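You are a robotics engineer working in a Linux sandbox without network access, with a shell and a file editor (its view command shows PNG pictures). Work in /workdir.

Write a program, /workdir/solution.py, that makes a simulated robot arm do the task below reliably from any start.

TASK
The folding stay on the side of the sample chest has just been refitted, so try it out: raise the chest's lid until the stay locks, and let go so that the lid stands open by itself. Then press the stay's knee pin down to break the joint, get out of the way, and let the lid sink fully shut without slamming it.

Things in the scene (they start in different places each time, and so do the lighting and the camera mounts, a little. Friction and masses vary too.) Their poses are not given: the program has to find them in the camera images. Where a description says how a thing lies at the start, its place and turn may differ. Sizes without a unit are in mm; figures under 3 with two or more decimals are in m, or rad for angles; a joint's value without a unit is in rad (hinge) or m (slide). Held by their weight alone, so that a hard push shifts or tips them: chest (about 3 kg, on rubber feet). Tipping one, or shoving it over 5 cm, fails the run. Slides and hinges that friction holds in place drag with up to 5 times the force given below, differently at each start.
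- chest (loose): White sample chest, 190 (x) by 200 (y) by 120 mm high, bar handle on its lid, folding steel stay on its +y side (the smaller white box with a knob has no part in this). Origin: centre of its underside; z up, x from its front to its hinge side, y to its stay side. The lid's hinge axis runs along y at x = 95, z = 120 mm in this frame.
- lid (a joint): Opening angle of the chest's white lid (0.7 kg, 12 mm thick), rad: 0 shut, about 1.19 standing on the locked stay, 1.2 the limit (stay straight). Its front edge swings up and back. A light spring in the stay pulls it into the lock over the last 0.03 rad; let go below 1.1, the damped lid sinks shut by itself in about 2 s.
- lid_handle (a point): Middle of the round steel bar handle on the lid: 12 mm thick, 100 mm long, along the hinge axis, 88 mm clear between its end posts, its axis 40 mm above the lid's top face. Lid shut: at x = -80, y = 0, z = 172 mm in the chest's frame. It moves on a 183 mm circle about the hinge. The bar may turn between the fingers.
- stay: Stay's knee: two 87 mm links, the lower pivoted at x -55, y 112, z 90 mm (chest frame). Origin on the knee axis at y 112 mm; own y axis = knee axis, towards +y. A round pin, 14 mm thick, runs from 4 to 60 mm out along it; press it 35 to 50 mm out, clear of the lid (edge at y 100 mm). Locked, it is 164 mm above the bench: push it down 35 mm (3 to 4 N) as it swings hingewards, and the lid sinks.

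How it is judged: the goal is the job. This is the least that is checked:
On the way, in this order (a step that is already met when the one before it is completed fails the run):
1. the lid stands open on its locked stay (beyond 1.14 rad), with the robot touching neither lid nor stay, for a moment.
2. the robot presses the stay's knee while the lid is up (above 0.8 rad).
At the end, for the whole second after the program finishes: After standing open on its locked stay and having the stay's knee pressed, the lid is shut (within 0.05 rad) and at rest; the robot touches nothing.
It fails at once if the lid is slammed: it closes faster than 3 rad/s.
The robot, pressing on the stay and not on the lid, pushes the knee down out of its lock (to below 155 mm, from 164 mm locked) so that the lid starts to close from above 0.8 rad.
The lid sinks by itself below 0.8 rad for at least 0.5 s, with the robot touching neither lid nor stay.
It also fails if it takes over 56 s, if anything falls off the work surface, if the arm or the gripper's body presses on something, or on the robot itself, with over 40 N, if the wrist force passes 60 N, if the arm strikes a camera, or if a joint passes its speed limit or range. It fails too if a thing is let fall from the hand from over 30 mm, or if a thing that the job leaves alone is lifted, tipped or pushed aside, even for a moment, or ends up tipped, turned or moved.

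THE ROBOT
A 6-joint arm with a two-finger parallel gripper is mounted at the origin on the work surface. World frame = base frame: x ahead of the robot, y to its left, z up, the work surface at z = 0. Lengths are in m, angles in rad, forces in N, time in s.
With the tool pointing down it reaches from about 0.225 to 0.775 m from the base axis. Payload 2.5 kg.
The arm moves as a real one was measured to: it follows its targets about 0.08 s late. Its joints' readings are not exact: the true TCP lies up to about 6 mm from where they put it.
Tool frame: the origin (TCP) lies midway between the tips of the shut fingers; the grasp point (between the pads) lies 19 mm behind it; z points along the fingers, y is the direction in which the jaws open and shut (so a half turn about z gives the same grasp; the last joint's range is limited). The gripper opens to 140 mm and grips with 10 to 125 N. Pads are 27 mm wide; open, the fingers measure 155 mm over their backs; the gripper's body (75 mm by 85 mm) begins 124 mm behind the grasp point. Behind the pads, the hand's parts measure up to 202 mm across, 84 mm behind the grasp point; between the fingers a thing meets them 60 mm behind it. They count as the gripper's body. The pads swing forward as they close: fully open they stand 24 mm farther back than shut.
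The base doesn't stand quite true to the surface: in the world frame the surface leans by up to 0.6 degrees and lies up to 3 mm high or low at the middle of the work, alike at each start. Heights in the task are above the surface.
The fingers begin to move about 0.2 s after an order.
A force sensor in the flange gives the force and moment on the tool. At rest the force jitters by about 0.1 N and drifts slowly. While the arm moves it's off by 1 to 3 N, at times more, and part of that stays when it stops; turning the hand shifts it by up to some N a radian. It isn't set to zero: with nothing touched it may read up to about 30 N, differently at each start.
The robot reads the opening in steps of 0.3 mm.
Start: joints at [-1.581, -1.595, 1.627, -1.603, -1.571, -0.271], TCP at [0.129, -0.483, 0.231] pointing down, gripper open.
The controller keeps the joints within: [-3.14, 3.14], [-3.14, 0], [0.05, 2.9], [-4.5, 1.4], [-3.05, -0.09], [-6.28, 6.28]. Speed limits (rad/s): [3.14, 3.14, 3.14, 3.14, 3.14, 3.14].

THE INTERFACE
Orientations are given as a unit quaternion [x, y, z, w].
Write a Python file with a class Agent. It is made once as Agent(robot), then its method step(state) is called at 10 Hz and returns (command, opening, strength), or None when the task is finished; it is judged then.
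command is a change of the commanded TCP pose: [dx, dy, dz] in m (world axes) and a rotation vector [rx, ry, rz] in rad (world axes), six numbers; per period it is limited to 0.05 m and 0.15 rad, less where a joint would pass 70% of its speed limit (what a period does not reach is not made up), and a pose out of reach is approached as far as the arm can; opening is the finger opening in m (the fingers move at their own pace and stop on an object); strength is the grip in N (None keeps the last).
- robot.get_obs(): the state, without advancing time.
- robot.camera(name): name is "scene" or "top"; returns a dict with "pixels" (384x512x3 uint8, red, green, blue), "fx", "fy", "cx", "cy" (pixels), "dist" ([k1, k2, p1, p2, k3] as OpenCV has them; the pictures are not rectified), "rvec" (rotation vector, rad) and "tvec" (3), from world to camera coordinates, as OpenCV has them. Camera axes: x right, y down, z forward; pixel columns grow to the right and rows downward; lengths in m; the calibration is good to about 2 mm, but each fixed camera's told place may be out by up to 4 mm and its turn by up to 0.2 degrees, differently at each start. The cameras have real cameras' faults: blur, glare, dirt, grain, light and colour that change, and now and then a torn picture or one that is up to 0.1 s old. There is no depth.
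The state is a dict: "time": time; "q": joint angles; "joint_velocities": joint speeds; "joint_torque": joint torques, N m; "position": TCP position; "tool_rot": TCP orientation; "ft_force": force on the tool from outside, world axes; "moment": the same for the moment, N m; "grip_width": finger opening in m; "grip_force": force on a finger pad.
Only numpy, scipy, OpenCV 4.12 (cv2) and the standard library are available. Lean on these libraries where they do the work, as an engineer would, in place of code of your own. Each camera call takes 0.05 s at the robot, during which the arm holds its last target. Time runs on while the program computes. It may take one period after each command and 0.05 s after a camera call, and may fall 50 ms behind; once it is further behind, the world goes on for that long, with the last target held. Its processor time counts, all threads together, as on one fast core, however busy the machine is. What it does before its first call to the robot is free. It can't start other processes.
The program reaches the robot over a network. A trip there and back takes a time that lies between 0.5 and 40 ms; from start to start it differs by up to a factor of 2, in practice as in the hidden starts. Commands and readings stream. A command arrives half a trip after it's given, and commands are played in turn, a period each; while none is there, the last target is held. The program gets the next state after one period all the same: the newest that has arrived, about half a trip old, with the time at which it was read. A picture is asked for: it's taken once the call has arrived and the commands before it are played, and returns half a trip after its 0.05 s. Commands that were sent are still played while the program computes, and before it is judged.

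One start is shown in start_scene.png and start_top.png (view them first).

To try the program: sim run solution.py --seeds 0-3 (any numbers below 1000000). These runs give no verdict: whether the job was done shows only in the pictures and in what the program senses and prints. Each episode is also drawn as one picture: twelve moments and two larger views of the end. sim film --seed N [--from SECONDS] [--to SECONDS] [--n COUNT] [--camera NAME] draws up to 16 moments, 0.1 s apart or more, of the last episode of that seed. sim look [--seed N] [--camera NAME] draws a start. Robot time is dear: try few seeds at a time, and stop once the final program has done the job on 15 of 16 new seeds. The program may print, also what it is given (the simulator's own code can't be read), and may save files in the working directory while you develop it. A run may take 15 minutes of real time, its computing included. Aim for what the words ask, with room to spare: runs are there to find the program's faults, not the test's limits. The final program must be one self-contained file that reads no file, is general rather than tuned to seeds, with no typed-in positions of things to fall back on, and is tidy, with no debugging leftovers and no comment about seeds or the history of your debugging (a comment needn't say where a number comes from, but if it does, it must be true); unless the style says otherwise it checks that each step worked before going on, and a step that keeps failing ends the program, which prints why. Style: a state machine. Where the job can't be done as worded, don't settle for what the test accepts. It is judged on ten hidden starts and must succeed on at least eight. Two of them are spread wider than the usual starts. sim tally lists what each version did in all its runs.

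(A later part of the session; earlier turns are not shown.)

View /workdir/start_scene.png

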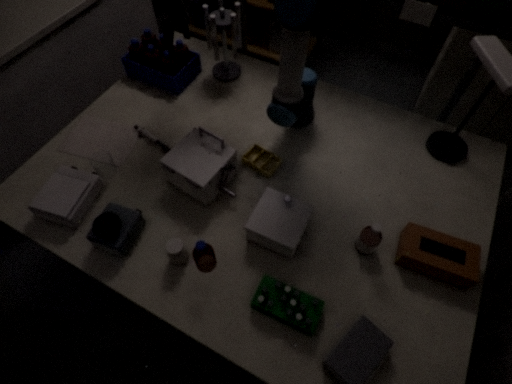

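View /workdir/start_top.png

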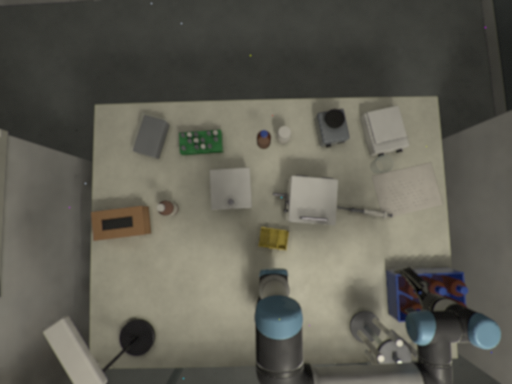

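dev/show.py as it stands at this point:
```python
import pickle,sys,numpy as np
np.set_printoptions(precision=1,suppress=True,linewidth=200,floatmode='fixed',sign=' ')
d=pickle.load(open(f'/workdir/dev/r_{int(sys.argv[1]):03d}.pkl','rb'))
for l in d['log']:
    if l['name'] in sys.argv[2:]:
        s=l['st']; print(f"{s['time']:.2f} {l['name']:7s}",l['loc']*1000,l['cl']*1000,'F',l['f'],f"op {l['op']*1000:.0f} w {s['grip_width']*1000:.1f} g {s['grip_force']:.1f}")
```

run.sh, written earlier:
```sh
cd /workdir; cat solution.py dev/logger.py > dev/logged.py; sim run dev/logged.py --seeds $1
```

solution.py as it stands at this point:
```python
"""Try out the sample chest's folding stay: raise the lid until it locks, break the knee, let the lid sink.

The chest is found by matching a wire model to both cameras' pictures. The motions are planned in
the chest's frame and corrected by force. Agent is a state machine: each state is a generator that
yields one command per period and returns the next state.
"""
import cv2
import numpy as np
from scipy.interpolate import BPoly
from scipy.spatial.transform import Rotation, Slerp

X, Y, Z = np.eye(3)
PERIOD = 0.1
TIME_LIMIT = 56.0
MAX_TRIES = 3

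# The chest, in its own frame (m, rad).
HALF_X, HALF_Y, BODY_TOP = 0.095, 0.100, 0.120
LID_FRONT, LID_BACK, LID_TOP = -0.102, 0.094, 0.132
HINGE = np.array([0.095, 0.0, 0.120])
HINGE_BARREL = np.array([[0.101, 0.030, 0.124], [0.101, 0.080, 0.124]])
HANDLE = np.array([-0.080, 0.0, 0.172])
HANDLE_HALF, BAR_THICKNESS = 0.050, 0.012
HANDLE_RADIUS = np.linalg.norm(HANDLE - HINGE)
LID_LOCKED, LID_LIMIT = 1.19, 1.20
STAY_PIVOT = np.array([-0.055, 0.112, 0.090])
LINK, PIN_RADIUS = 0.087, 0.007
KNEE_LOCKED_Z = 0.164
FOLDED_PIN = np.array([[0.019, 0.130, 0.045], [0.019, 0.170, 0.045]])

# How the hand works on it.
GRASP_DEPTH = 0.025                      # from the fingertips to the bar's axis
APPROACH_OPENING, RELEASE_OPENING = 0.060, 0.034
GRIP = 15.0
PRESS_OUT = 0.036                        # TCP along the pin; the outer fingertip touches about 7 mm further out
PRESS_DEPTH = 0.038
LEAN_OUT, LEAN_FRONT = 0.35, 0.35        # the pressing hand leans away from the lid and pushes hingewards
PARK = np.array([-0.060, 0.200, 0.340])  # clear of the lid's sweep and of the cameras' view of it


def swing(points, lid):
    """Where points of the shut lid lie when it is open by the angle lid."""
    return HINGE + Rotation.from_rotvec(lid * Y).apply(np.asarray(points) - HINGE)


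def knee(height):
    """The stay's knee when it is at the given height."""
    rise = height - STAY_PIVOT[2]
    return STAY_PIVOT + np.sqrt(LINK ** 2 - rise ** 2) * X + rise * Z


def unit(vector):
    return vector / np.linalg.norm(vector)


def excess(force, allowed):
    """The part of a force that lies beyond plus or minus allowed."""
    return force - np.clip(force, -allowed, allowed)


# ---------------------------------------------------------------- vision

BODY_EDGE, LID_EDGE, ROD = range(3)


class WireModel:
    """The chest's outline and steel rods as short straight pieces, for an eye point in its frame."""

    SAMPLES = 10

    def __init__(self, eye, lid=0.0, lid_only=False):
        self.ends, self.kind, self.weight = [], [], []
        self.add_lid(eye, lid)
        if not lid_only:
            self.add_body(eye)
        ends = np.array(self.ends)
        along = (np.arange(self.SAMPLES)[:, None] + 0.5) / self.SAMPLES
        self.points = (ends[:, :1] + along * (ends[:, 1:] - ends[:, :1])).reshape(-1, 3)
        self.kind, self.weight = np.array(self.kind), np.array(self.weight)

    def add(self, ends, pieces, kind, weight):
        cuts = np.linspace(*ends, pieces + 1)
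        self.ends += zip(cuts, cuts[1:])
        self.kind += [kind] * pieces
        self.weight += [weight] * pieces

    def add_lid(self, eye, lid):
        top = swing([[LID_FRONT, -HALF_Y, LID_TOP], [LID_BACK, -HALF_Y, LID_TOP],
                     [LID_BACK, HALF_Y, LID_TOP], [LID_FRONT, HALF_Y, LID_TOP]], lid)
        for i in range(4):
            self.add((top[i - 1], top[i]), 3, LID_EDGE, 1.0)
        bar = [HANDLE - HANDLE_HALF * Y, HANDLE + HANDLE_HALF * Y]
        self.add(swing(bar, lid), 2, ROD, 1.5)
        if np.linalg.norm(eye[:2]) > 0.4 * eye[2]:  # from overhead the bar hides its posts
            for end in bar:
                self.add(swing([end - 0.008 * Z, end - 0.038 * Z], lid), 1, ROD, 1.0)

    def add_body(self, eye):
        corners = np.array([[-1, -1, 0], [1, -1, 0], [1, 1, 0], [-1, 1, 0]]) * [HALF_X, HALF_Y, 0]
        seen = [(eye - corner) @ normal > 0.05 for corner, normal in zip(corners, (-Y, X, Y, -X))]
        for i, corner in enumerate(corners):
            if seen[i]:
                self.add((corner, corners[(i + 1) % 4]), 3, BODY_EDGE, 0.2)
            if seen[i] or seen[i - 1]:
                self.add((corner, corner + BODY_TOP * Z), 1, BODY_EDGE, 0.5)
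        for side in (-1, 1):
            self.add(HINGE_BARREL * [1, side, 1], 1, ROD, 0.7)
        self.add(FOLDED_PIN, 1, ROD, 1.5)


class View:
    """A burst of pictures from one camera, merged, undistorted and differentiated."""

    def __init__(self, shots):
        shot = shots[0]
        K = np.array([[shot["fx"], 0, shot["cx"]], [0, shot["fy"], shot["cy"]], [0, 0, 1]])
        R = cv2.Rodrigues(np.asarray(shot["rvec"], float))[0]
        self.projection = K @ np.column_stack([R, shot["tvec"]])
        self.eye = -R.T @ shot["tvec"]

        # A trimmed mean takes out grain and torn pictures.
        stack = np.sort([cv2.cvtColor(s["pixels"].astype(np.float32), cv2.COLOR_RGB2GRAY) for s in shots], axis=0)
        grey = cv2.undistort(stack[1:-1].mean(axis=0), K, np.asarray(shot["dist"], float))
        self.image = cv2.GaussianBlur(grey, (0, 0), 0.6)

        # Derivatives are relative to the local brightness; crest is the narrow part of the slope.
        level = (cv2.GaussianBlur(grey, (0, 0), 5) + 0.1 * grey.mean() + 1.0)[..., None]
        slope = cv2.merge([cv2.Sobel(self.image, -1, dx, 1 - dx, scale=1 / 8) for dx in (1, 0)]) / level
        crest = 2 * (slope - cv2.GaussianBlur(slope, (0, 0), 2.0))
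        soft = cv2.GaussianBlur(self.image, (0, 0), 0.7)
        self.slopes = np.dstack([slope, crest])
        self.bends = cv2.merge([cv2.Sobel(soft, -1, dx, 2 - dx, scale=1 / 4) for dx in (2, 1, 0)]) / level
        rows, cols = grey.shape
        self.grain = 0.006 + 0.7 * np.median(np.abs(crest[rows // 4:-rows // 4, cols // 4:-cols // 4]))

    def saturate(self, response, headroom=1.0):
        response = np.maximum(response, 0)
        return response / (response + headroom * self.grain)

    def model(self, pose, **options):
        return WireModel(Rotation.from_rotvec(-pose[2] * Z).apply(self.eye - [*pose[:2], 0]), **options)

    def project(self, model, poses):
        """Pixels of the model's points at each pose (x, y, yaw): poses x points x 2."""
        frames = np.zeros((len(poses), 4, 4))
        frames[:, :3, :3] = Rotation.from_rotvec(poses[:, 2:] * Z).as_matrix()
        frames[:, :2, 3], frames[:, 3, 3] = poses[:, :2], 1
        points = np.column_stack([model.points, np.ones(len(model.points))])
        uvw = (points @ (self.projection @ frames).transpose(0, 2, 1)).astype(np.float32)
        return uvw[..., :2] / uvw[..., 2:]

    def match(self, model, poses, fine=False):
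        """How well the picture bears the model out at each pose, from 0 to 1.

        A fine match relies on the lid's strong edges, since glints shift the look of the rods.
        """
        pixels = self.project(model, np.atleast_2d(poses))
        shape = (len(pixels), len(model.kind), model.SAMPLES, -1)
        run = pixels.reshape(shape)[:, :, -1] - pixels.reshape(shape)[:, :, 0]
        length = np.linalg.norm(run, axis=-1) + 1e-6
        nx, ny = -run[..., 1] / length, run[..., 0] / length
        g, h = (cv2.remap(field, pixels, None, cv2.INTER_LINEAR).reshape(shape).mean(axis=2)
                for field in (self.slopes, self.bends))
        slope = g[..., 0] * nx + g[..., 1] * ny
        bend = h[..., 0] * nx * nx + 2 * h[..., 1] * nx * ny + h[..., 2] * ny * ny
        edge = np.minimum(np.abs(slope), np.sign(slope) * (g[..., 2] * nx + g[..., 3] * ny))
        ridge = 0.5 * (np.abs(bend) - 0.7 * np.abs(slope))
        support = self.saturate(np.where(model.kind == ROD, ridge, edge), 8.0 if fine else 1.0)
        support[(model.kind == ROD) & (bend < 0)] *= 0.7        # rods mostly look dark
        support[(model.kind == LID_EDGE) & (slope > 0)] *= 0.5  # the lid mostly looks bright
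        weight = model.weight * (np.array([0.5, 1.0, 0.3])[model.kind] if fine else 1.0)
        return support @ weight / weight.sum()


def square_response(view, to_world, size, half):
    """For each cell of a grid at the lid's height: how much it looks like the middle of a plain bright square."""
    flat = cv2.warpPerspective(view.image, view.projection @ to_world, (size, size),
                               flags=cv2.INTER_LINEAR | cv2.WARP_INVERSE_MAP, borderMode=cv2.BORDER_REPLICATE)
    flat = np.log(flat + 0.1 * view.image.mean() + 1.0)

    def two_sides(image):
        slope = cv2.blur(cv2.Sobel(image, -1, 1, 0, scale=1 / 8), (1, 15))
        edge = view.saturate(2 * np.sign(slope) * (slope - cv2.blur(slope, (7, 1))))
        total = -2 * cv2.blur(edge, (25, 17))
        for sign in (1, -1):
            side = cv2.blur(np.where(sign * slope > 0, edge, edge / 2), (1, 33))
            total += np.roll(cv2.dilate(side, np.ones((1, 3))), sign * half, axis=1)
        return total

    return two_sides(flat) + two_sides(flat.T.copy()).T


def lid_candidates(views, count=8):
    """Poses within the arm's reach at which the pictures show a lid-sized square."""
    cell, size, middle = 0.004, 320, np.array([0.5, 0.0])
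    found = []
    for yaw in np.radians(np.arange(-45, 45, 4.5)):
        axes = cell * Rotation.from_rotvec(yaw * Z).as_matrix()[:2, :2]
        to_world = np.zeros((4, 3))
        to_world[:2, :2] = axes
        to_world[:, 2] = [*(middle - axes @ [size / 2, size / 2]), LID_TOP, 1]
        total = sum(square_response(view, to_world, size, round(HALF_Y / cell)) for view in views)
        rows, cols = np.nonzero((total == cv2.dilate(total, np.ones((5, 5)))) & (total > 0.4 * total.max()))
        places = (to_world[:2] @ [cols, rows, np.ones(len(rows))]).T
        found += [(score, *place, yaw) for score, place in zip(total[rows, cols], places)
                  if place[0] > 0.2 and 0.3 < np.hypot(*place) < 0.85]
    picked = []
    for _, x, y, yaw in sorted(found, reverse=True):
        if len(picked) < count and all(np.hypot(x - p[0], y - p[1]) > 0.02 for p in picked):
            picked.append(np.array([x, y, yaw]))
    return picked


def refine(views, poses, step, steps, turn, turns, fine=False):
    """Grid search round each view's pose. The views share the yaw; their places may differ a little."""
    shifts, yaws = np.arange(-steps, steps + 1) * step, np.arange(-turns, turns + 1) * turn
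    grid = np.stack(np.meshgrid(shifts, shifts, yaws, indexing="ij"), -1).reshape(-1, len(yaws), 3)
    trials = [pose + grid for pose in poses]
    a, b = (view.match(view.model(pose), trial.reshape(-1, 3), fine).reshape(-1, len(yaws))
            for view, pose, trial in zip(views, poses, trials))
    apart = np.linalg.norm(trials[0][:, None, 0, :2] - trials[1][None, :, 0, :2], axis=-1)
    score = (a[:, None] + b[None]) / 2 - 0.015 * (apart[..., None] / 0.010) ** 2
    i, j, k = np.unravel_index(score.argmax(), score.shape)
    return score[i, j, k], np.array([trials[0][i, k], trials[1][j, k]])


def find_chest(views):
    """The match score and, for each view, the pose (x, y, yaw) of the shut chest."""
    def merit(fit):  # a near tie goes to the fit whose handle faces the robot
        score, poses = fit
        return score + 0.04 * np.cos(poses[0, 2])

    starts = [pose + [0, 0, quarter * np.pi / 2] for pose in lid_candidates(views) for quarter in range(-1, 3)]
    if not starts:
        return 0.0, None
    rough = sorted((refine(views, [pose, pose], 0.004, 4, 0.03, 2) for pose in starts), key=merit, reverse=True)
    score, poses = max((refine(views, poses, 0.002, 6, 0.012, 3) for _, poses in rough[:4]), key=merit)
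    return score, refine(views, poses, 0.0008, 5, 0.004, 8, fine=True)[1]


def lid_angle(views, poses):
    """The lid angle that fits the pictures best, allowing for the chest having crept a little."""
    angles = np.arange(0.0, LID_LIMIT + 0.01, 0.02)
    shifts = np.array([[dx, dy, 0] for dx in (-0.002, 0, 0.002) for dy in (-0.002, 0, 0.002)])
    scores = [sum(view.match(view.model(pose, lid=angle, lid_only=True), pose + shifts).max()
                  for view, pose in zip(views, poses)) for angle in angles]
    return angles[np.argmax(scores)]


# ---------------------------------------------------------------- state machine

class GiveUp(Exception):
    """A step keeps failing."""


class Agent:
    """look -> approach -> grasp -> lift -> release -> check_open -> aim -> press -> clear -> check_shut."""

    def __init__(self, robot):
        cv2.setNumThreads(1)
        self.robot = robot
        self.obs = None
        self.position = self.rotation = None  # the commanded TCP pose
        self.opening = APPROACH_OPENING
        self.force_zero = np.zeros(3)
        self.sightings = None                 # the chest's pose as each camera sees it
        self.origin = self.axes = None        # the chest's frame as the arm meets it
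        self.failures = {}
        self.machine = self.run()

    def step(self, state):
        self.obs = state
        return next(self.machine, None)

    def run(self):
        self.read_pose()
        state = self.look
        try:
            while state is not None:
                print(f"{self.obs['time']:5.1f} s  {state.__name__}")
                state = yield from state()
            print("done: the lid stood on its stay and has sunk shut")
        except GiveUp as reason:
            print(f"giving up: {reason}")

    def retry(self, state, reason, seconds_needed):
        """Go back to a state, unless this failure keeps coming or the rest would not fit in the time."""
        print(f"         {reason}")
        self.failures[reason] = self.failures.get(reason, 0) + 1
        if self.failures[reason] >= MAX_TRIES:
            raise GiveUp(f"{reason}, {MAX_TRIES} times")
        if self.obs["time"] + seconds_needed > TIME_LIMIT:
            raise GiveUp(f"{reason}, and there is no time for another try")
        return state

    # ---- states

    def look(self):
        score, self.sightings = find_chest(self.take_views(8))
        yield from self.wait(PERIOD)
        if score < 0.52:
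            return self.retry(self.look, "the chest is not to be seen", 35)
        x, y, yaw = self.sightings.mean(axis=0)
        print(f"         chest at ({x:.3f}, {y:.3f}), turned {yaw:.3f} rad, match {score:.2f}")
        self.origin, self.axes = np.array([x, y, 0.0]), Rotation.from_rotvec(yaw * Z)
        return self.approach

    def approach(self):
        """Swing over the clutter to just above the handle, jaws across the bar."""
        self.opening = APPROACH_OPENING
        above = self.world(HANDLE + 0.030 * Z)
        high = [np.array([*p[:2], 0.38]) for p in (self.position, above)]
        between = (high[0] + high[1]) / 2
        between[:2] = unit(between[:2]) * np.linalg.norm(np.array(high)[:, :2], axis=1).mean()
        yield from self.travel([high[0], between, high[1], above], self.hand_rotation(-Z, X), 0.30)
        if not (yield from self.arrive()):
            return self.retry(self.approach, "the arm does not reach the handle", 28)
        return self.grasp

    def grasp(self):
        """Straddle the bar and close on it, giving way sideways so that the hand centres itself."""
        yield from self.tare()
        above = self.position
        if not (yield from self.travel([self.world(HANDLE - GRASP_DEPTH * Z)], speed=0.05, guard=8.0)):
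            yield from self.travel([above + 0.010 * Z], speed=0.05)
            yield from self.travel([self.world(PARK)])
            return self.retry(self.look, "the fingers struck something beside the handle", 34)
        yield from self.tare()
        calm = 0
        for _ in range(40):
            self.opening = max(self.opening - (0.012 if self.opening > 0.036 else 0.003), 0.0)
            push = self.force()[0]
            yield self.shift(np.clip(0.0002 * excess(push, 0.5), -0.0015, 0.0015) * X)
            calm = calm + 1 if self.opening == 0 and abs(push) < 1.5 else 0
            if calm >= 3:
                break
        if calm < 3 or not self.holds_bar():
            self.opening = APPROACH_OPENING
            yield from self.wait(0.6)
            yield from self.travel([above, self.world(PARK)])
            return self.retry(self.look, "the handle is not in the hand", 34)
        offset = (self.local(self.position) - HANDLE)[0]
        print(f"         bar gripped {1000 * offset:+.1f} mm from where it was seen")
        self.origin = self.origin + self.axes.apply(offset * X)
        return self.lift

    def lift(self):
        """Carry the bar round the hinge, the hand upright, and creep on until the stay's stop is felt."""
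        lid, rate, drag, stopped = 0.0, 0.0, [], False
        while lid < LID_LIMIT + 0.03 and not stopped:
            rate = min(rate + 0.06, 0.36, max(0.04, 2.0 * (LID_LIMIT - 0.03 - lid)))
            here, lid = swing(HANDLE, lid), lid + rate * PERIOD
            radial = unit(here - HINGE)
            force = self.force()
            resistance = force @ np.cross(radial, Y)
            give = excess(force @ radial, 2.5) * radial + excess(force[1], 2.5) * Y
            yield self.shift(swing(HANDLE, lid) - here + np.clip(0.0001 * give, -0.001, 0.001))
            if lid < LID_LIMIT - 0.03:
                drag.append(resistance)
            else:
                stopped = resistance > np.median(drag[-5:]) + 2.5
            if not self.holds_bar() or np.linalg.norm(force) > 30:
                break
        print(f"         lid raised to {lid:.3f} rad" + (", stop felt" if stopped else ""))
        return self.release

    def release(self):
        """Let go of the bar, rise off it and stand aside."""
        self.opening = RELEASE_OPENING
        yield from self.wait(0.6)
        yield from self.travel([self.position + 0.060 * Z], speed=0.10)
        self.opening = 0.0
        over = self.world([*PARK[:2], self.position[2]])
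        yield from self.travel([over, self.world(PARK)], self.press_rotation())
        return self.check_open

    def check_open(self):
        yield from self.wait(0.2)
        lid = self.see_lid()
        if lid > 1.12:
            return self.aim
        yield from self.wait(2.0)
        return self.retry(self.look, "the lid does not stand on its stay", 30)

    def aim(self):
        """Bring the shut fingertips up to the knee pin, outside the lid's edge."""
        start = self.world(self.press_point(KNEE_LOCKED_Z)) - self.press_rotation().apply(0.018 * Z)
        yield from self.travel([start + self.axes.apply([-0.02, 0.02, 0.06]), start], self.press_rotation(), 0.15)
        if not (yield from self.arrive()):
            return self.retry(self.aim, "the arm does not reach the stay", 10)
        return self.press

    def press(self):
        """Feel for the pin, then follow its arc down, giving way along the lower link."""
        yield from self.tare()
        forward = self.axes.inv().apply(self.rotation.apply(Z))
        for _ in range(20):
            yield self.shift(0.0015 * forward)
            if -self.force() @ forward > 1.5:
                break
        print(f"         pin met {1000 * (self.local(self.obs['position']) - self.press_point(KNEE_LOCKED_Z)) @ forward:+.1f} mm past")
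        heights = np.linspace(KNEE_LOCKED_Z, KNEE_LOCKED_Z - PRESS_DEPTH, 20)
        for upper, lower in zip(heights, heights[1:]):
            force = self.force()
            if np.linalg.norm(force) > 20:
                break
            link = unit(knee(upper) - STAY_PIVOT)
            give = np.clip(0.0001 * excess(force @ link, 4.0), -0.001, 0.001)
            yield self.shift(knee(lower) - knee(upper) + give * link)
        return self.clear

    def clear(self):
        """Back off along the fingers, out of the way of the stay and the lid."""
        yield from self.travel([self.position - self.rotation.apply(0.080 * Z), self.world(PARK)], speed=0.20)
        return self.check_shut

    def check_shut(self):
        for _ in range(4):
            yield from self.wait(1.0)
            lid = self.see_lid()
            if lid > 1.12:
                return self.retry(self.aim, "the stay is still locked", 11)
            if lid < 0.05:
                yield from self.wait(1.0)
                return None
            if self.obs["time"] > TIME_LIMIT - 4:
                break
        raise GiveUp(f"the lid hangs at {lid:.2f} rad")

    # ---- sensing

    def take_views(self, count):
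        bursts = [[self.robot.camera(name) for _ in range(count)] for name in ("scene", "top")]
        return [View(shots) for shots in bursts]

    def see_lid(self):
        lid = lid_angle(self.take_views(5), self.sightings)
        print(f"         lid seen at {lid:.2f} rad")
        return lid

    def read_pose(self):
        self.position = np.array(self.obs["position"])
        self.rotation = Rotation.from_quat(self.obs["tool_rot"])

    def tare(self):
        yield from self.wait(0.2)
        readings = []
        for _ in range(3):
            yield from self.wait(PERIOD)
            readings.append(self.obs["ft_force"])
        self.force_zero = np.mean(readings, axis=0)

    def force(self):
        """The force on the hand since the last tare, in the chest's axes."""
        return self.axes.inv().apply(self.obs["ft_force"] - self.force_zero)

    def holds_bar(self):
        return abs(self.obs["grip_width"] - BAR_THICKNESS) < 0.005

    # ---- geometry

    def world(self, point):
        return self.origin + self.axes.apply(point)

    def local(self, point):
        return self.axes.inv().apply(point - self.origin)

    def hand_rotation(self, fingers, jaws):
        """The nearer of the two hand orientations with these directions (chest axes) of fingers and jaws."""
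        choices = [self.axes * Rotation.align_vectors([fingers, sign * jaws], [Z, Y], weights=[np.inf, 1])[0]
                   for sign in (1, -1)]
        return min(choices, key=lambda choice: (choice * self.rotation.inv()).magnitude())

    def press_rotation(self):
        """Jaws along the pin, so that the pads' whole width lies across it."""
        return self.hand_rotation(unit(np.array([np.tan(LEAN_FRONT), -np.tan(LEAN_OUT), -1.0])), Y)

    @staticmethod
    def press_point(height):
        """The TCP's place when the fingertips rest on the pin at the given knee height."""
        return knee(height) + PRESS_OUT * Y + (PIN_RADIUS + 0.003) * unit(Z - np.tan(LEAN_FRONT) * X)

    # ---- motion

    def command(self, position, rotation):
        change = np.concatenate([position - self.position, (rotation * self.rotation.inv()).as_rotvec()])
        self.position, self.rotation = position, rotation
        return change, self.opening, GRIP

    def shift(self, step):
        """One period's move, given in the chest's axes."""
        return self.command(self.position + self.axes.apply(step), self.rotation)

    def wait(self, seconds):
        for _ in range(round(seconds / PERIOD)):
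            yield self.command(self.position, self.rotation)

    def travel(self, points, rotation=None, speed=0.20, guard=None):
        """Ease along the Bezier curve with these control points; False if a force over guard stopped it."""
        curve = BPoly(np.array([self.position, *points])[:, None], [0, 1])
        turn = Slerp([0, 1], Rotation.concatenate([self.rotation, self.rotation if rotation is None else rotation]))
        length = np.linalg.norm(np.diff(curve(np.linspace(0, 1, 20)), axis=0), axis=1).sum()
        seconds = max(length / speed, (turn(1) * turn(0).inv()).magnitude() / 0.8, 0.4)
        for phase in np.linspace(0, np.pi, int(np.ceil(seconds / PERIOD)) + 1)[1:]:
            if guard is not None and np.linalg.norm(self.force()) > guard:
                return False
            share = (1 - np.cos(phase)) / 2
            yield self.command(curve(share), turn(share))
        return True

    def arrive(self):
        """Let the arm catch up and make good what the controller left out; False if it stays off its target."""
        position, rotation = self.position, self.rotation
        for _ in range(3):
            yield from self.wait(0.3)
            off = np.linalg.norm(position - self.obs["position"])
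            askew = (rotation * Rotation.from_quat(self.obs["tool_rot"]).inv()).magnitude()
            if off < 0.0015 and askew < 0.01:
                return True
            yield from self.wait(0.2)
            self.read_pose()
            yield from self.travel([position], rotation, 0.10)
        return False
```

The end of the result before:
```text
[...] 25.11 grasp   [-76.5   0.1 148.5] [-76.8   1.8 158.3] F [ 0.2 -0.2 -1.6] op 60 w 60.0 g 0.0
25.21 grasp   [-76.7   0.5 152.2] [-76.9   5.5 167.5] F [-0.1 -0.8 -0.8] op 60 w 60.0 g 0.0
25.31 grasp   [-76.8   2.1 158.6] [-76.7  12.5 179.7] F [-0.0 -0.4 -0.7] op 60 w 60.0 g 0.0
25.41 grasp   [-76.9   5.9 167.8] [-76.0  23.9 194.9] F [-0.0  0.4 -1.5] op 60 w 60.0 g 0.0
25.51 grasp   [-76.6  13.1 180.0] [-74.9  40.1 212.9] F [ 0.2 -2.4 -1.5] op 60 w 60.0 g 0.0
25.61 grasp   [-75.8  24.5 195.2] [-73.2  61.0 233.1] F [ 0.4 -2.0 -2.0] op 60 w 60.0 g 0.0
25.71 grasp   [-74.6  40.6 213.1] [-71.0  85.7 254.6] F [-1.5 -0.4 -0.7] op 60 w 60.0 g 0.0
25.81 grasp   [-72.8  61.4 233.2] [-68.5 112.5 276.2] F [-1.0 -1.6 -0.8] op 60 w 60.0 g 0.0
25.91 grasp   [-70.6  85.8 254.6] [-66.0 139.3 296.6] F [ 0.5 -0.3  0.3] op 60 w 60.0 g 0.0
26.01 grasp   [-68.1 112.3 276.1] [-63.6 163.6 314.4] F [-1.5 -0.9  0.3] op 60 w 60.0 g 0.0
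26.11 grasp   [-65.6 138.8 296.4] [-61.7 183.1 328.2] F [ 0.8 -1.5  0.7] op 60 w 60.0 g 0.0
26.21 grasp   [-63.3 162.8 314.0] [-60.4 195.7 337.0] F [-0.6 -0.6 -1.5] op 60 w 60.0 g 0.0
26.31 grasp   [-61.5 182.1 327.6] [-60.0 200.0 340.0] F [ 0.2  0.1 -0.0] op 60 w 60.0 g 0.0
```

```bash
cd /workdir; python3 - <<'E'
s=open('solution.py').read()
s=s.replace("""            push = self.force()[0]
            yield self.shift(np.clip(0.0002 * excess(push, 0.5), -0.0015, 0.0015) * X)
            calm = calm + 1 if self.opening == 0 and abs(push) < 1.5 else 0
""","""            push = self.force()[0]
            slack = max(self.obs["grip_width"] - BAR_THICKNESS, 0.0) / 2
            if self.obs["grip_force"] > 0.5 and abs(push) > 1.0:
                bar = self.local(self.obs["position"])[0] + np.sign(push) * slack + GIVE * push
            yield self.shift(np.clip(bar - self.local(self.position)[0], -0.0025, 0.0025) * X)
            calm = calm + 1 if self.holds_bar() and self.obs["grip_force"] > 0.7 * GRIP and abs(push) < 2.0 else 0
""").replace("        calm = 0\n","        bar, calm = HANDLE[0], 0\n").replace("if calm < 3 or not self.holds_bar():","if calm < 3:")
s=s.replace("GRIP = 15.0\n","GRIP = 15.0\nGIVE = 0.00003                           # m of yielding per N and period; the stiff arm rings with much more\n")
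s=s.replace("np.clip(0.0001 * give, -0.001, 0.001)","GIVE * give").replace("np.clip(0.0001 * excess(force @ link, 4.0), -0.001, 0.001)","GIVE * excess(force @ link, 4.0)")
s=s.replace("max(0.04, 2.0","max(0.03, 2.0")
open('solution.py','w').write(s)
E
bash dev/run.sh 0; python3 dev/show.py 1 grasp lift release press clear | tail -n +25
```

```text
seed 0: ran (30.47 s, 1.01 s of it while the program computed)
  peaks (forces smoothed over 0.04 s; joint_speed as a share of its limit): {'wrist_N': 12.99, 'joint_speed': 0.45}
  printed:
    log 1
      0.0 s  look
             chest at (0.503, 0.164), turned 0.105 rad, match 0.74
      2.2 s  approach
      6.2 s  grasp
             bar gripped +4.3 mm from where it was seen
      9.6 s  lift
             lid raised to 1.224 rad, stop felt
     16.0 s  release
     19.2 s  check_open
             lid seen at 1.16 rad
     19.4 s  aim
     21.6 s  press
             pin met -3.0 mm past
     25.1 s  clear
     26.3 s  check_shut
             lid seen at 0.02 rad
    done: the lid stood on its stay and has sunk shut
seed 0 drawn, picture: /workdir/pics/film_18_0.png
1 run
8.60 grasp   [-80.0  -0.0 147.0] [-80.0  -0.0 147.0] F [-0.1  0.1  0.3] op 24 w 60.0 g 0.0
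8.70 grasp   [-80.0  -0.0 147.0] [-80.0  -0.0 147.0] F [ 0.0  0.1  0.1] op 21 w 48.4 g 0.0
8.80 grasp   [-80.0   0.0 147.0] [-80.0  -0.0 147.0] F [-0.0  0.0  0.2] op 18 w 36.4 g 0.0
8.90 grasp   [-80.0   0.0 147.0] [-80.0  -0.0 147.0] F [-0.3  0.2  0.0] op 15 w 24.5 g 0.0
9.00 grasp   [-79.6   0.0 147.1] [-77.5  -0.0 147.0] F [ 4.6 -0.3 -2.6] op 12 w 21.1 g 2.5
9.10 grasp   [-79.0  -0.0 147.1] [-75.8  -0.0 147.0] F [ 4.1 -0.2 -2.6] op 9 w 18.1 g 2.6
9.20 grasp   [-77.2  -0.1 147.1] [-75.8  -0.0 147.0] F [ 0.8 -0.6 -0.2] op 6 w 15.0 g 0.5
9.30 grasp   [-75.8  -0.1 147.1] [-75.7   0.0 147.0] F [ 1.4 -0.3 -0.1] op 3 w 12.0 g 1.1
9.40 grasp   [-75.7  -0.1 147.1] [-75.7   0.0 147.0] F [-0.1 -0.3  1.8] op 0 w 11.1 g 15.0
9.50 grasp   [-75.7  -0.0 147.1] [-75.7   0.0 147.0] F [-0.9 -0.4  1.9] op 0 w 11.1 g 15.0
9.60 lift    [-80.0  -0.0 147.1] [-79.7   0.0 148.0] F [-0.7 -0.4  2.0] op 0 w 11.1 g 15.0
9.70 lift    [-80.0  -0.0 147.2] [-79.0   0.0 150.1] F [ 0.3 -0.6 -2.6] op 0 w 11.1 g 14.6
9.80 lift    [-79.8  -0.0 147.9] [-78.0   0.0 153.3] F [ 1.2 -0.6 -5.6] op 0 w 11.1 g 14.5
9.90 lift    [-79.2  -0.0 149.9] [-76.6   0.0 157.4] F [ 0.4 -0.4 -6.2] op 0 w 11.1 g 14.5
10.00 lift    [-78.3  -0.0 152.9] [-74.6   0.0 162.5] F [ 0.4 -0.5 -8.0] op 0 w 11.1 g 14.5
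10.10 lift    [-76.9  -0.0 157.0] [-72.0   0.0 168.6] F [ 0.8 -0.3 -6.7] op 0 w 11.1 g 14.6
10.20 lift    [-75.0  -0.0 162.1] [-69.3   0.0 174.5] F [-1.7 -0.5 -8.4] op 0 w 11.1 g 14.6
10.30 lift    [-72.6  -0.0 168.0] [-66.3   0.0 180.4] F [-2.0 -1.1 -5.8] op 0 w 11.1 g 14.6
10.40 lift    [-69.9  -0.0 173.9] [-63.1   0.0 186.1] F [-3.6 -0.1 -5.9] op 0 w 11.1 g 14.6
10.50 lift    [-67.1  -0.1 179.7] [-59.7   0.0 191.8] F [-5.4 -1.2 -4.5] op 0 w 11.1 g 14.7
10.60 lift    [-64.0  -0.1 185.4] [-56.2   0.0 197.3] F [-6.3 -1.7 -3.6] op 0 w 11.1 g 14.8
10.70 lift    [-60.8  -0.1 191.1] [-52.5   0.0 202.7] F [-7.5 -1.5 -2.1] op 0 w 11.1 g 14.8
10.80 lift    [-57.3  -0.1 196.6] [-48.6   0.0 208.0] F [-10.3  -2.2  -1.8] op 0 w 11.1 g 14.9
10.90 lift    [-53.6  -0.1 202.1] [-44.5   0.0 213.2] F [-9.6 -1.9 -1.6] op 0 w 11.1 g 14.9
11.00 lift    [-49.8  -0.1 207.5] [-40.3   0.0 218.2] F [-10.5  -1.7  -1.2] op 0 w 11.1 g 15.0
11.10 lift    [-45.7  -0.1 212.7] [-35.9  -0.0 223.1] F [-11.8  -2.9   0.1] op 0 w 11.1 g 15.0
11.20 lift    [-41.5  -0.1 217.8] [-31.4  -0.0 227.9] F [-12.8  -0.9   0.7] op 0 w 11.1 g 15.0
11.30 lift    [-37.1  -0.1 222.7] [-26.7  -0.0 232.5] F [-13.1  -2.1   2.6] op 0 w 11.1 g 15.1
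11.40 lift    [-32.6  -0.1 227.6] [-21.9  -0.0 236.9] F [-11.8  -2.3   2.5] op 0 w 11.1 g 15.0
11.50 lift    [-27.8  -0.1 232.2] [-16.8  -0.0 241.2] F [-11.9  -2.0   1.5] op 0 w 11.1 g 15.0
11.60 lift    [-22.9  -0.1 236.7] [-11.7  -0.0 245.3] F [-12.6  -2.0   4.1] op 0 w 11.1 g 15.0
11.70 lift    [-17.9  -0.2 241.0] [ -6.4  -0.0 249.2] F [-11.7  -2.6   4.7] op 0 w 11.1 g 15.0
11.80 lift    [-12.7  -0.2 245.2] [ -1.0  -0.0 252.9] F [-10.8  -1.9   4.7] op 0 w 11.1 g 14.9
11.90 lift    [ -7.3  -0.2 249.1] [  4.6  -0.0 256.3] F [-10.0  -2.9   4.9] op 0 w 11.1 g 14.9
12.00 lift    [ -1.9  -0.2 252.9] [ 10.3  -0.0 259.6] F [-10.8  -3.2   5.0] op 0 w 11.1 g 14.9
12.10 lift    [  3.7  -0.2 256.5] [ 16.1  -0.0 262.7] F [-11.0  -2.5   6.2] op 0 w 11.1 g 14.9
12.20 lift    [  9.5  -0.3 259.8] [ 22.0  -0.1 265.6] F [-10.5  -2.6   8.0] op 0 w 11.1 g 14.9
12.30 lift    [ 15.4  -0.3 263.0] [ 28.0  -0.1 268.3] F [-10.4  -2.0   7.2] op 0 w 11.1 g 14.9
12.40 lift    [ 21.3  -0.3 266.0] [ 34.1  -0.1 270.7] F [-10.8  -2.2   6.8] op 0 w 11.1 g 14.8
12.50 lift    [ 27.3  -0.3 268.7] [ 40.3  -0.1 273.0] F [-8.7 -1.9  8.0] op 0 w 11.1 g 14.7
12.60 lift    [ 33.5  -0.3 271.2] [ 46.5  -0.1 275.0] F [-8.4 -2.0  9.1] op 0 w 11.1 g 14.8
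12.70 lift    [ 39.8  -0.4 273.5] [ 51.6  -0.1 276.5] F [-8.4 -3.5  9.1] op 0 w 11.1 g 14.7
12.80 lift    [ 45.9  -0.4 275.6] [ 55.6  -0.1 277.6] F [-7.3 -2.4  9.1] op 0 w 11.1 g 14.7
12.90 lift    [ 51.0  -0.4 277.0] [ 58.9  -0.1 278.5] F [-7.0 -3.1  8.4] op 0 w 11.1 g 15.0
13.00 lift    [ 55.2  -0.4 278.2] [ 61.5  -0.1 279.2] F [-5.7 -3.3  8.2] op 0 w 11.1 g 14.9
13.10 lift    [ 58.5  -0.4 279.0] [ 63.6  -0.1 279.6] F [-5.0 -2.1  5.6] op 0 w 11.1 g 14.8
13.20 lift    [ 61.1  -0.5 279.6] [ 65.3  -0.1 280.0] F [-5.0 -2.9  5.8] op 0 w 11.1 g 14.7
13.30 lift    [ 63.3  -0.5 280.0] [ 66.6  -0.2 280.3] F [-4.7 -3.7  4.4] op 0 w 11.1 g 14.7
13.40 lift    [ 65.0  -0.5 280.4] [ 67.7  -0.2 280.5] F [-5.2 -2.5  4.9] op 0 w 11.1 g 14.7
13.50 lift    [ 66.4  -0.5 280.7] [ 68.6  -0.2 280.7] F [-4.8 -2.0  4.7] op 0 w 11.1 g 14.6
13.60 lift    [ 67.5  -0.5 280.9] [ 69.3  -0.2 280.9] F [-4.2 -2.7  4.1] op 0 w 11.1 g 14.6
13.70 lift    [ 68.3  -0.5 281.1] [ 69.8  -0.2 281.0] F [-3.7 -3.0  3.6] op 0 w 11.1 g 14.6
13.80 lift    [ 69.0  -0.5 281.2] [ 70.3  -0.2 281.1] F [-3.5 -3.0  3.8] op 0 w 11.1 g 14.6
13.90 lift    [ 69.6  -0.5 281.3] [ 70.9  -0.2 281.2] F [-3.9 -2.1  3.8] op 0 w 11.1 g 14.5
14.00 lift    [ 70.1  -0.5 281.4] [ 71.4  -0.2 281.4] F [-3.8 -1.8  3.7] op 0 w 11.1 g 14.5
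14.10 lift    [ 70.7  -0.5 281.5] [ 72.0  -0.2 281.5] F [-4.0 -1.9  3.6] op 0 w 11.1 g 14.5
14.20 lift    [ 71.2  -0.5 281.6] [ 72.5  -0.2 281.5] F [-3.6 -2.2  3.0] op 0 w 11.1 g 14.5
14.30 lift    [ 71.8  -0.5 281.6] [ 73.0  -0.2 281.6] F [-3.7 -2.2  3.4] op 0 w 11.1 g 14.6
14.40 lift    [ 72.3  -0.5 281.8] [ 73.6  -0.2 281.7] F [-3.3 -3.0  2.7] op 0 w 11.1 g 14.5
14.50 lift    [ 72.9  -0.5 281.8] [ 74.1  -0.2 281.8] F [-3.3 -2.4  3.0] op 0 w 11.1 g 14.5
14.60 lift    [ 73.4  -0.5 281.9] [ 74.7  -0.2 281.9] F [-3.4 -2.6  2.6] op 0 w 11.1 g 14.5
14.70 lift    [ 73.9  -0.5 282.0] [ 75.2  -0.2 281.9] F [-3.2 -2.7  2.3] op 0 w 11.1 g 14.5
14.80 lift    [ 74.5  -0.5 282.1] [ 75.8  -0.2 282.0] F [-3.2 -2.7  2.6] op 0 w 11.1 g 14.6
14.90 lift    [ 75.0  -0.5 282.1] [ 76.3  -0.2 282.0] F [-3.2 -2.9  2.7] op 0 w 11.1 g 14.5
15.00 lift    [ 75.6  -0.6 282.2] [ 76.9  -0.2 282.1] F [-3.3 -2.5  2.6] op 0 w 11.1 g 14.6
15.10 lift    [ 76.2  -0.6 282.3] [ 77.4  -0.2 282.2] F [-3.2 -2.2  3.5] op 0 w 11.1 g 14.6
15.20 lift    [ 76.7  -0.5 282.3] [ 77.9  -0.3 282.3] F [-3.4 -3.0  3.5] op 0 w 11.1 g 14.6
15.30 lift    [ 77.2  -0.5 282.4] [ 78.5  -0.3 282.3] F [-3.0 -3.0  3.0] op 0 w 11.1 g 14.5
15.40 lift    [ 77.8  -0.6 282.5] [ 79.0  -0.3 282.4] F [-3.1 -2.8  2.8] op 0 w 11.1 g 14.5
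15.50 lift    [ 78.3  -0.6 282.5] [ 79.6  -0.3 282.4] F [-3.0 -2.8  2.5] op 0 w 11.1 g 14.8
15.60 lift    [ 78.9  -0.6 282.6] [ 80.1  -0.3 282.5] F [-2.4 -3.2  2.4] op 0 w 11.1 g 14.8
15.70 lift    [ 79.5  -0.6 282.6] [ 80.7  -0.3 282.5] F [-1.5 -2.0  2.2] op 0 w 11.1 g 14.8
15.80 lift    [ 80.1  -0.6 282.7] [ 81.2  -0.3 282.5] F [-1.1 -1.6  0.5] op 0 w 11.1 g 14.8
15.90 lift    [ 80.4  -0.6 282.6] [ 81.8  -0.3 282.6] F [-6.3 -1.7  2.9] op 0 w 11.1 g 15.0
16.00 release [ 80.6  -0.5 282.7] [ 81.8  -0.3 282.6] F [-7.5 -1.5  3.1] op 34 w 11.1 g 15.0
16.10 release [ 81.0  -0.5 282.7] [ 81.8  -0.3 282.6] F [-8.1 -1.4  3.4] op 34 w 11.1 g 15.1
16.20 release [ 81.0  -0.5 282.7] [ 81.8  -0.3 282.6] F [-8.5 -1.6  3.0] op 34 w 11.1 g 15.1
16.30 release [ 81.7  -0.3 282.7] [ 81.8  -0.3 282.6] F [-0.7  0.0 -0.6] op 34 w 27.2 g 0.0
16.40 release [ 81.7  -0.3 282.6] [ 81.8  -0.3 282.6] F [-1.4  0.1 -0.4] op 34 w 33.9 g 0.0
16.50 release [ 81.7  -0.3 282.6] [ 81.8  -0.3 282.6] F [-1.1  0.3 -0.5] op 34 w 33.9 g 0.0
16.60 release [ 81.8  -0.3 282.6] [ 81.8  -0.3 286.6] F [-1.1  0.2 -0.2] op 34 w 33.9 g 0.0
16.70 release [ 81.7  -0.3 283.1] [ 81.8  -0.3 297.6] F [-1.4  0.6 -1.2] op 34 w 33.9 g 0.0
16.80 release [ 81.6  -0.3 287.4] [ 81.8  -0.3 312.6] F [ 0.1  0.2 -2.1] op 34 w 33.9 g 0.0
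16.90 release [ 81.7  -0.3 298.0] [ 81.8  -0.3 327.6] F [ 1.2 -0.1 -1.6] op 34 w 33.9 g 0.0
17.00 release [ 81.8  -0.3 312.6] [ 81.8  -0.3 338.6] F [-0.5 -0.4 -0.6] op 34 w 33.9 g 0.0
17.10 release [ 81.9  -0.3 327.1] [ 81.8  -0.3 342.6] F [ 0.6 -0.1  0.1] op 34 w 33.9 g 0.0
17.20 release [ 82.0  -0.3 337.7] [  80.0    2.1  342.6] F [-0.1 -0.5 -0.0] op 0 w 33.9 g 0.0
17.30 release [ 81.7  -0.0 342.1] [  74.9    9.4  342.6] F [-0.4 -0.4 -0.2] op 0 w 33.9 g 0.0
17.40 release [  79.7    2.6  342.5] [  66.7   20.9  342.6] F [-0.4 -1.3 -1.0] op 0 w 33.9 g 0.0
17.50 release [  74.6    9.8  342.5] [  56.0   36.1  342.6] F [ 0.2 -0.8 -1.0] op 0 w 17.8 g 0.0
17.60 release [  66.5   21.3  342.5] [  43.3   54.1  342.5] F [-0.0 -0.0 -2.4] op 0 w 0.3 g 0.0
17.70 release [  55.8   36.4  342.5] [  29.3   73.7  342.5] F [-2.1 -0.3 -0.8] op 0 w 0.0 g 0.0
17.80 release [  43.3   54.2  342.5] [  14.9   94.1  342.4] F [-0.5 -0.9  0.3] op 0 w 0.0 g 0.0
17.90 release [  29.5   73.8  342.4] [   0.7  114.2  342.3] F [-1.3  1.4 -1.5] op 0 w 0.0 g 0.0
18.00 release [  15.1   94.1  342.4] [-12.6 133.0 342.1] F [-3.5  1.6 -1.9] op 0 w 0.0 g 0.0
18.10 release [   1.0  114.0  342.2] [-24.6 149.9 342.0] F [-4.6 -0.2 -1.4] op 0 w 0.0 g 0.0
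18.20 release [-12.3 132.8 342.1] [-34.8 164.4 341.7] F [-4.8 -1.7 -3.1] op 0 w 0.0 g 0.0
18.30 release [-24.2 149.6 341.9] [-43.1 176.1 341.5] F [-3.1 -0.4 -1.0] op 0 w 0.0 g 0.0
18.40 release [-34.4 164.0 341.7] [-49.4 185.1 341.2] F [-4.7  0.5 -1.6] op 0 w 0.0 g 0.0
18.50 release [-42.8 175.8 341.4] [-54.0 191.5 341.0] F [-6.7 -0.9 -2.4] op 0 w 0.0 g 0.0
18.60 release [-49.2 184.8 341.2] [-57.0 195.7 340.7] F [-7.3  0.2 -2.8] op 0 w 0.0 g 0.0
18.70 release [-53.8 191.3 340.9] [-58.7 198.2 340.5] F [-5.7 -2.2 -3.2] op 0 w 0.0 g 0.0
18.80 release [-56.8 195.5 340.7] [-59.6 199.4 340.3] F [-6.9 -0.7 -1.9] op 0 w 0.0 g 0.0
18.90 release [-58.6 198.1 340.5] [-59.9 199.9 340.1] F [-6.0 -2.1 -3.0] op 0 w 0.0 g 0.0
19.00 release [-59.6 199.4 340.3] [-60.0 200.0 340.0] F [-7.5 -3.6 -2.9] op 0 w 0.0 g 0.0
19.10 release [-60.0 199.9 340.1] [-60.0 200.0 340.0] F [-6.9 -2.6 -2.4] op 0 w 0.0 g 0.0
21.62 press   [-18.5 153.8 189.4] [-18.5 153.8 189.4] F [-6.8 -2.2 -3.0] op 0 w 0.0 g 0.0
21.72 press   [-18.5 153.8 189.4] [-18.5 153.8 189.4] F [-6.5 -2.3 -3.1] op 0 w 0.0 g 0.0
21.82 press   [-18.5 153.8 189.4] [-18.5 153.8 189.4] F [-6.7 -2.2 -3.0] op 0 w 0.0 g 0.0
21.92 press   [-18.5 153.8 189.4] [-18.5 153.8 189.4] F [-6.9 -2.2 -2.9] op 0 w 0.0 g 0.0
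22.02 press   [-18.5 153.8 189.4] [-18.5 153.8 189.4] F [-6.7 -2.3 -3.1] op 0 w 0.0 g 0.0
22.12 press   [-18.5 153.8 189.4] [-18.0 153.4 188.1] F [ 0.1 -0.0 -0.0] op 0 w 0.0 g 0.0
22.22 press   [-18.4 153.8 189.2] [-17.5 152.9 186.7] F [-0.1  0.2  0.2] op 0 w 0.0 g 0.0
22.32 press   [-18.0 153.4 188.1] [-17.1 152.4 185.4] F [ 0.0  0.2  0.7] op 0 w 0.0 g 0.0
22.42 press   [-17.5 152.9 186.7] [-16.6 151.9 184.1] F [-0.3  0.0  0.4] op 0 w 0.0 g 0.0
22.52 press   [-17.1 152.4 185.4] [-16.1 151.4 182.7] F [-0.2  0.4  0.7] op 0 w 0.0 g 0.0
22.62 press   [-16.6 151.9 184.1] [-15.6 150.9 181.4] F [-0.9 -0.7  0.6] op 0 w 0.0 g 0.0
22.72 press   [-16.1 151.4 182.7] [-15.1 150.4 180.1] F [-0.1 -0.9 -0.0] op 0 w 0.0 g 0.0
22.82 press   [-15.6 150.9 181.4] [-14.6 149.9 178.7] F [ 0.2  0.5  0.4] op 0 w 0.0 g 0.0
22.92 press   [-15.1 150.4 180.1] [-14.1 149.5 177.4] F [-0.5 -0.3  1.1] op 0 w 0.0 g 0.0
23.02 press   [-14.6 150.0 178.7] [-13.7 149.0 176.1] F [-0.8 -0.8  1.1] op 0 w 0.0 g 0.0
23.12 press   [-14.1 149.4 177.4] [-13.2 148.5 174.7] F [-0.6 -0.8  0.7] op 0 w 0.0 g 0.0
23.22 press   [-13.6 149.0 176.1] [-10.1 148.5 172.7] F [-1.5  1.1  2.4] op 0 w 0.0 g 0.9
23.32 press   [-12.6 148.8 175.0] [ -7.3 148.5 170.7] F [-0.3  1.7  3.3] op 0 w 0.0 g 1.2
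23.42 press   [ -9.9 148.8 173.1] [ -4.6 148.5 168.7] F [-0.3  1.7  2.6] op 0 w 0.0 g 0.9
23.52 press   [ -7.2 148.7 170.9] [ -2.2 148.5 166.7] F [-0.8  1.2  1.5] op 0 w 0.0 g 0.5
23.62 press   [ -4.7 148.6 168.8] [   0.0  148.5  164.7] F [-1.3 -0.5  0.2] op 0 w 0.0 g 0.3
23.72 press   [ -2.3 148.5 166.7] [   2.1  148.5  162.7] F [-1.6 -0.7  1.2] op 0 w 0.0 g 0.2
23.82 press   [ -0.1 148.5 164.7] [   4.1  148.5  160.7] F [-0.3 -0.8  0.4] op 0 w -0.0 g 0.2
23.92 press   [   2.1  148.5  162.7] [   5.9  148.5  158.7] F [-0.7 -0.8  0.1] op 0 w -0.0 g 0.1
24.02 press   [   4.1  148.5  160.7] [   7.7  148.5  156.7] F [-0.7 -0.4 -0.2] op 0 w -0.0 g 0.1
24.12 press   [   5.9  148.5  158.7] [   9.3  148.5  154.7] F [-0.2 -0.2  0.8] op 0 w -0.0 g 0.0
24.22 press   [   7.6  148.5  156.7] [  10.8  148.5  152.7] F [ 0.3 -0.6  1.1] op 0 w -0.0 g 0.0
24.32 press   [   9.3  148.5  154.7] [  12.3  148.5  150.7] F [-0.9 -1.1  1.0] op 0 w -0.0 g 0.0
24.42 press   [  10.8  148.5  152.7] [  13.6  148.5  148.7] F [-0.7 -1.1  1.2] op 0 w -0.0 g 0.0
24.52 press   [  12.3  148.5  150.7] [  14.9  148.5  146.7] F [-1.1 -0.6  0.8] op 0 w -0.0 g 0.0
24.62 press   [  13.6  148.5  148.7] [  16.1  148.5  144.7] F [-0.1  0.0  0.8] op 0 w -0.0 g 0.0
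24.72 press   [  14.9  148.5  146.7] [  17.3  148.5  142.7] F [-1.8 -0.6  0.4] op 0 w -0.0 g 0.0
24.82 press   [  16.1  148.5  144.8] [  18.3  148.5  140.7] F [-0.9 -0.5  0.1] op 0 w -0.0 g 0.0
24.92 press   [  17.3  148.5  142.7] [  19.3  148.5  138.7] F [-0.7 -0.7  0.4] op 0 w -0.0 g 0.0
25.02 press   [  18.3  148.5  140.8] [  20.3  148.5  136.7] F [-0.3 -1.3  0.4] op 0 w -0.0 g 0.0
25.12 clear   [  19.4  148.5  138.7] [  19.4  149.4  139.2] F [-0.4 -0.8  0.2] op 0 w -0.0 g 0.0
25.22 clear   [  19.9  148.6  137.2] [  16.7  152.0  146.5] F [-0.5 -0.7 -0.4] op 0 w -0.0 g 0.0
25.32 clear   [  19.0  149.5  139.7] [  12.1  156.1  158.9] F [-0.5 -0.9 -0.4] op 0 w -0.0 g 0.0
25.42 clear   [  16.3  152.1  146.9] [   5.5  161.4  176.1] F [ 0.2 -0.1 -0.8] op 0 w -0.0 g 0.0
25.52 clear   [  11.7  156.2  159.3] [ -2.8 167.7 197.8] F [ 0.5 -2.2 -2.0] op 0 w -0.0 g 0.0
25.62 clear   [   5.3  161.5  176.4] [-12.8 174.3 223.1] F [ 0.3 -1.6 -0.7] op 0 w -0.0 g 0.0
25.72 clear   [ -2.9 167.8 198.0] [-23.6 181.0 250.4] F [-1.7 -0.0 -0.4] op 0 w -0.0 g 0.0
25.82 clear   [-12.7 174.5 223.1] [-34.6 187.2 277.7] F [-0.8 -1.3 -0.6] op 0 w -0.0 g 0.0
25.92 clear   [-23.4 181.1 250.3] [-44.7 192.5 302.6] F [ 0.1 -0.5 -0.3] op 0 w -0.0 g 0.0
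26.02 clear   [-34.2 187.3 277.4] [-52.8 196.6 322.6] F [-1.2 -1.0  0.8] op 0 w -0.0 g 0.0
26.12 clear   [-44.1 192.6 302.0] [-58.2 199.1 335.5] F [ 0.2 -2.0  1.3] op 0 w -0.0 g 0.0
26.22 clear   [-52.2 196.6 321.8] [-60.0 200.0 340.0] F [-1.3  0.3  0.0] op 0 w -0.0 g 0.0
```

View /workdir/pics/film_18_0.png

```bash
cd /workdir; sim film --seed 0 --from 21.5 --to 27.5 --n 16
```

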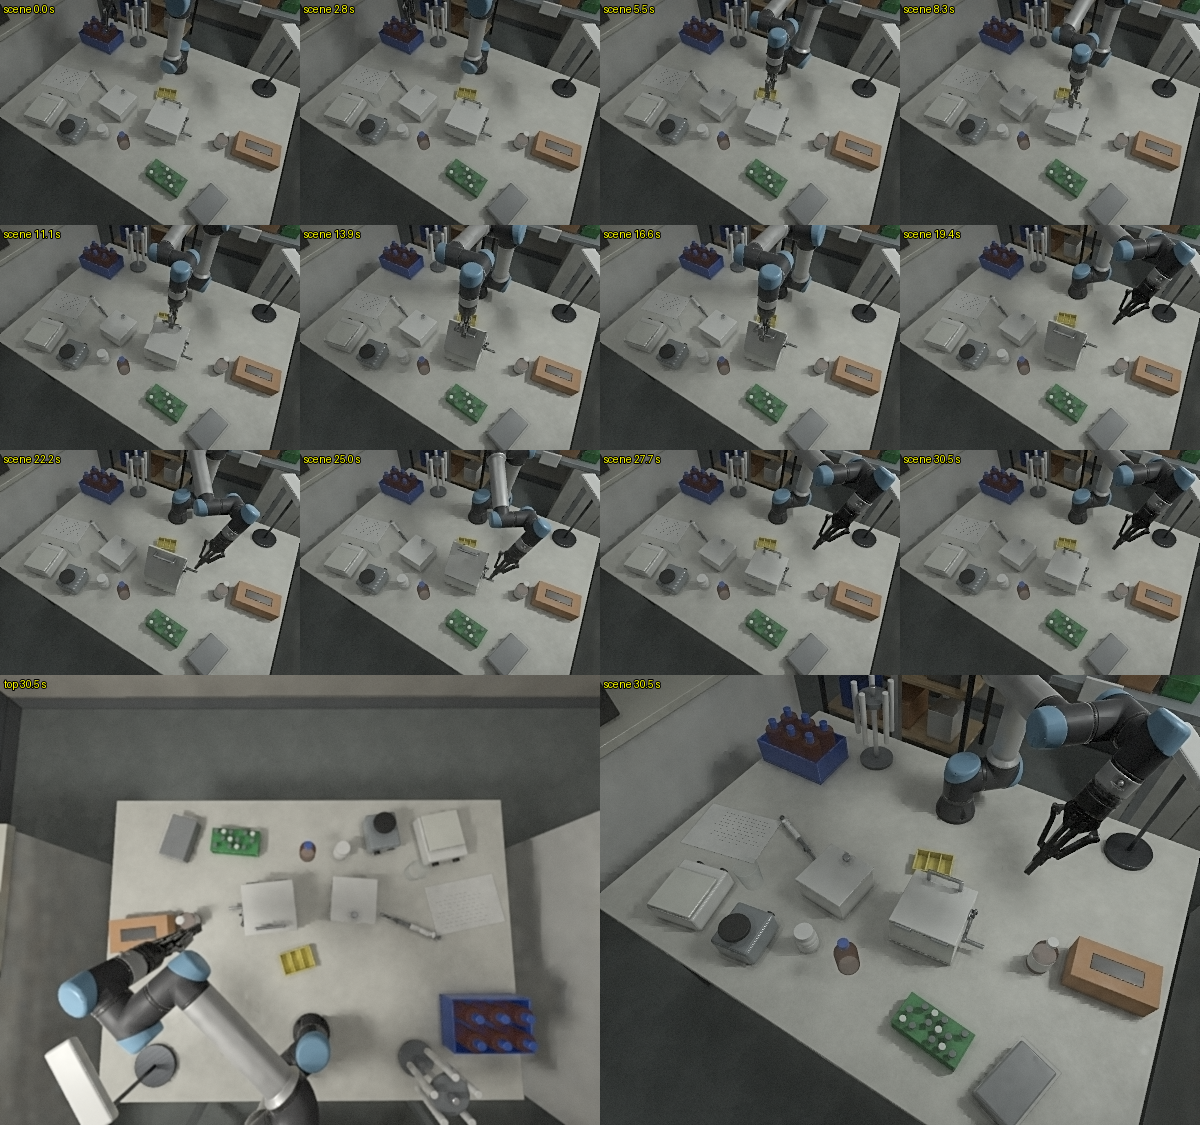

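```text
picture: /workdir/pics/part_0_0.png
```

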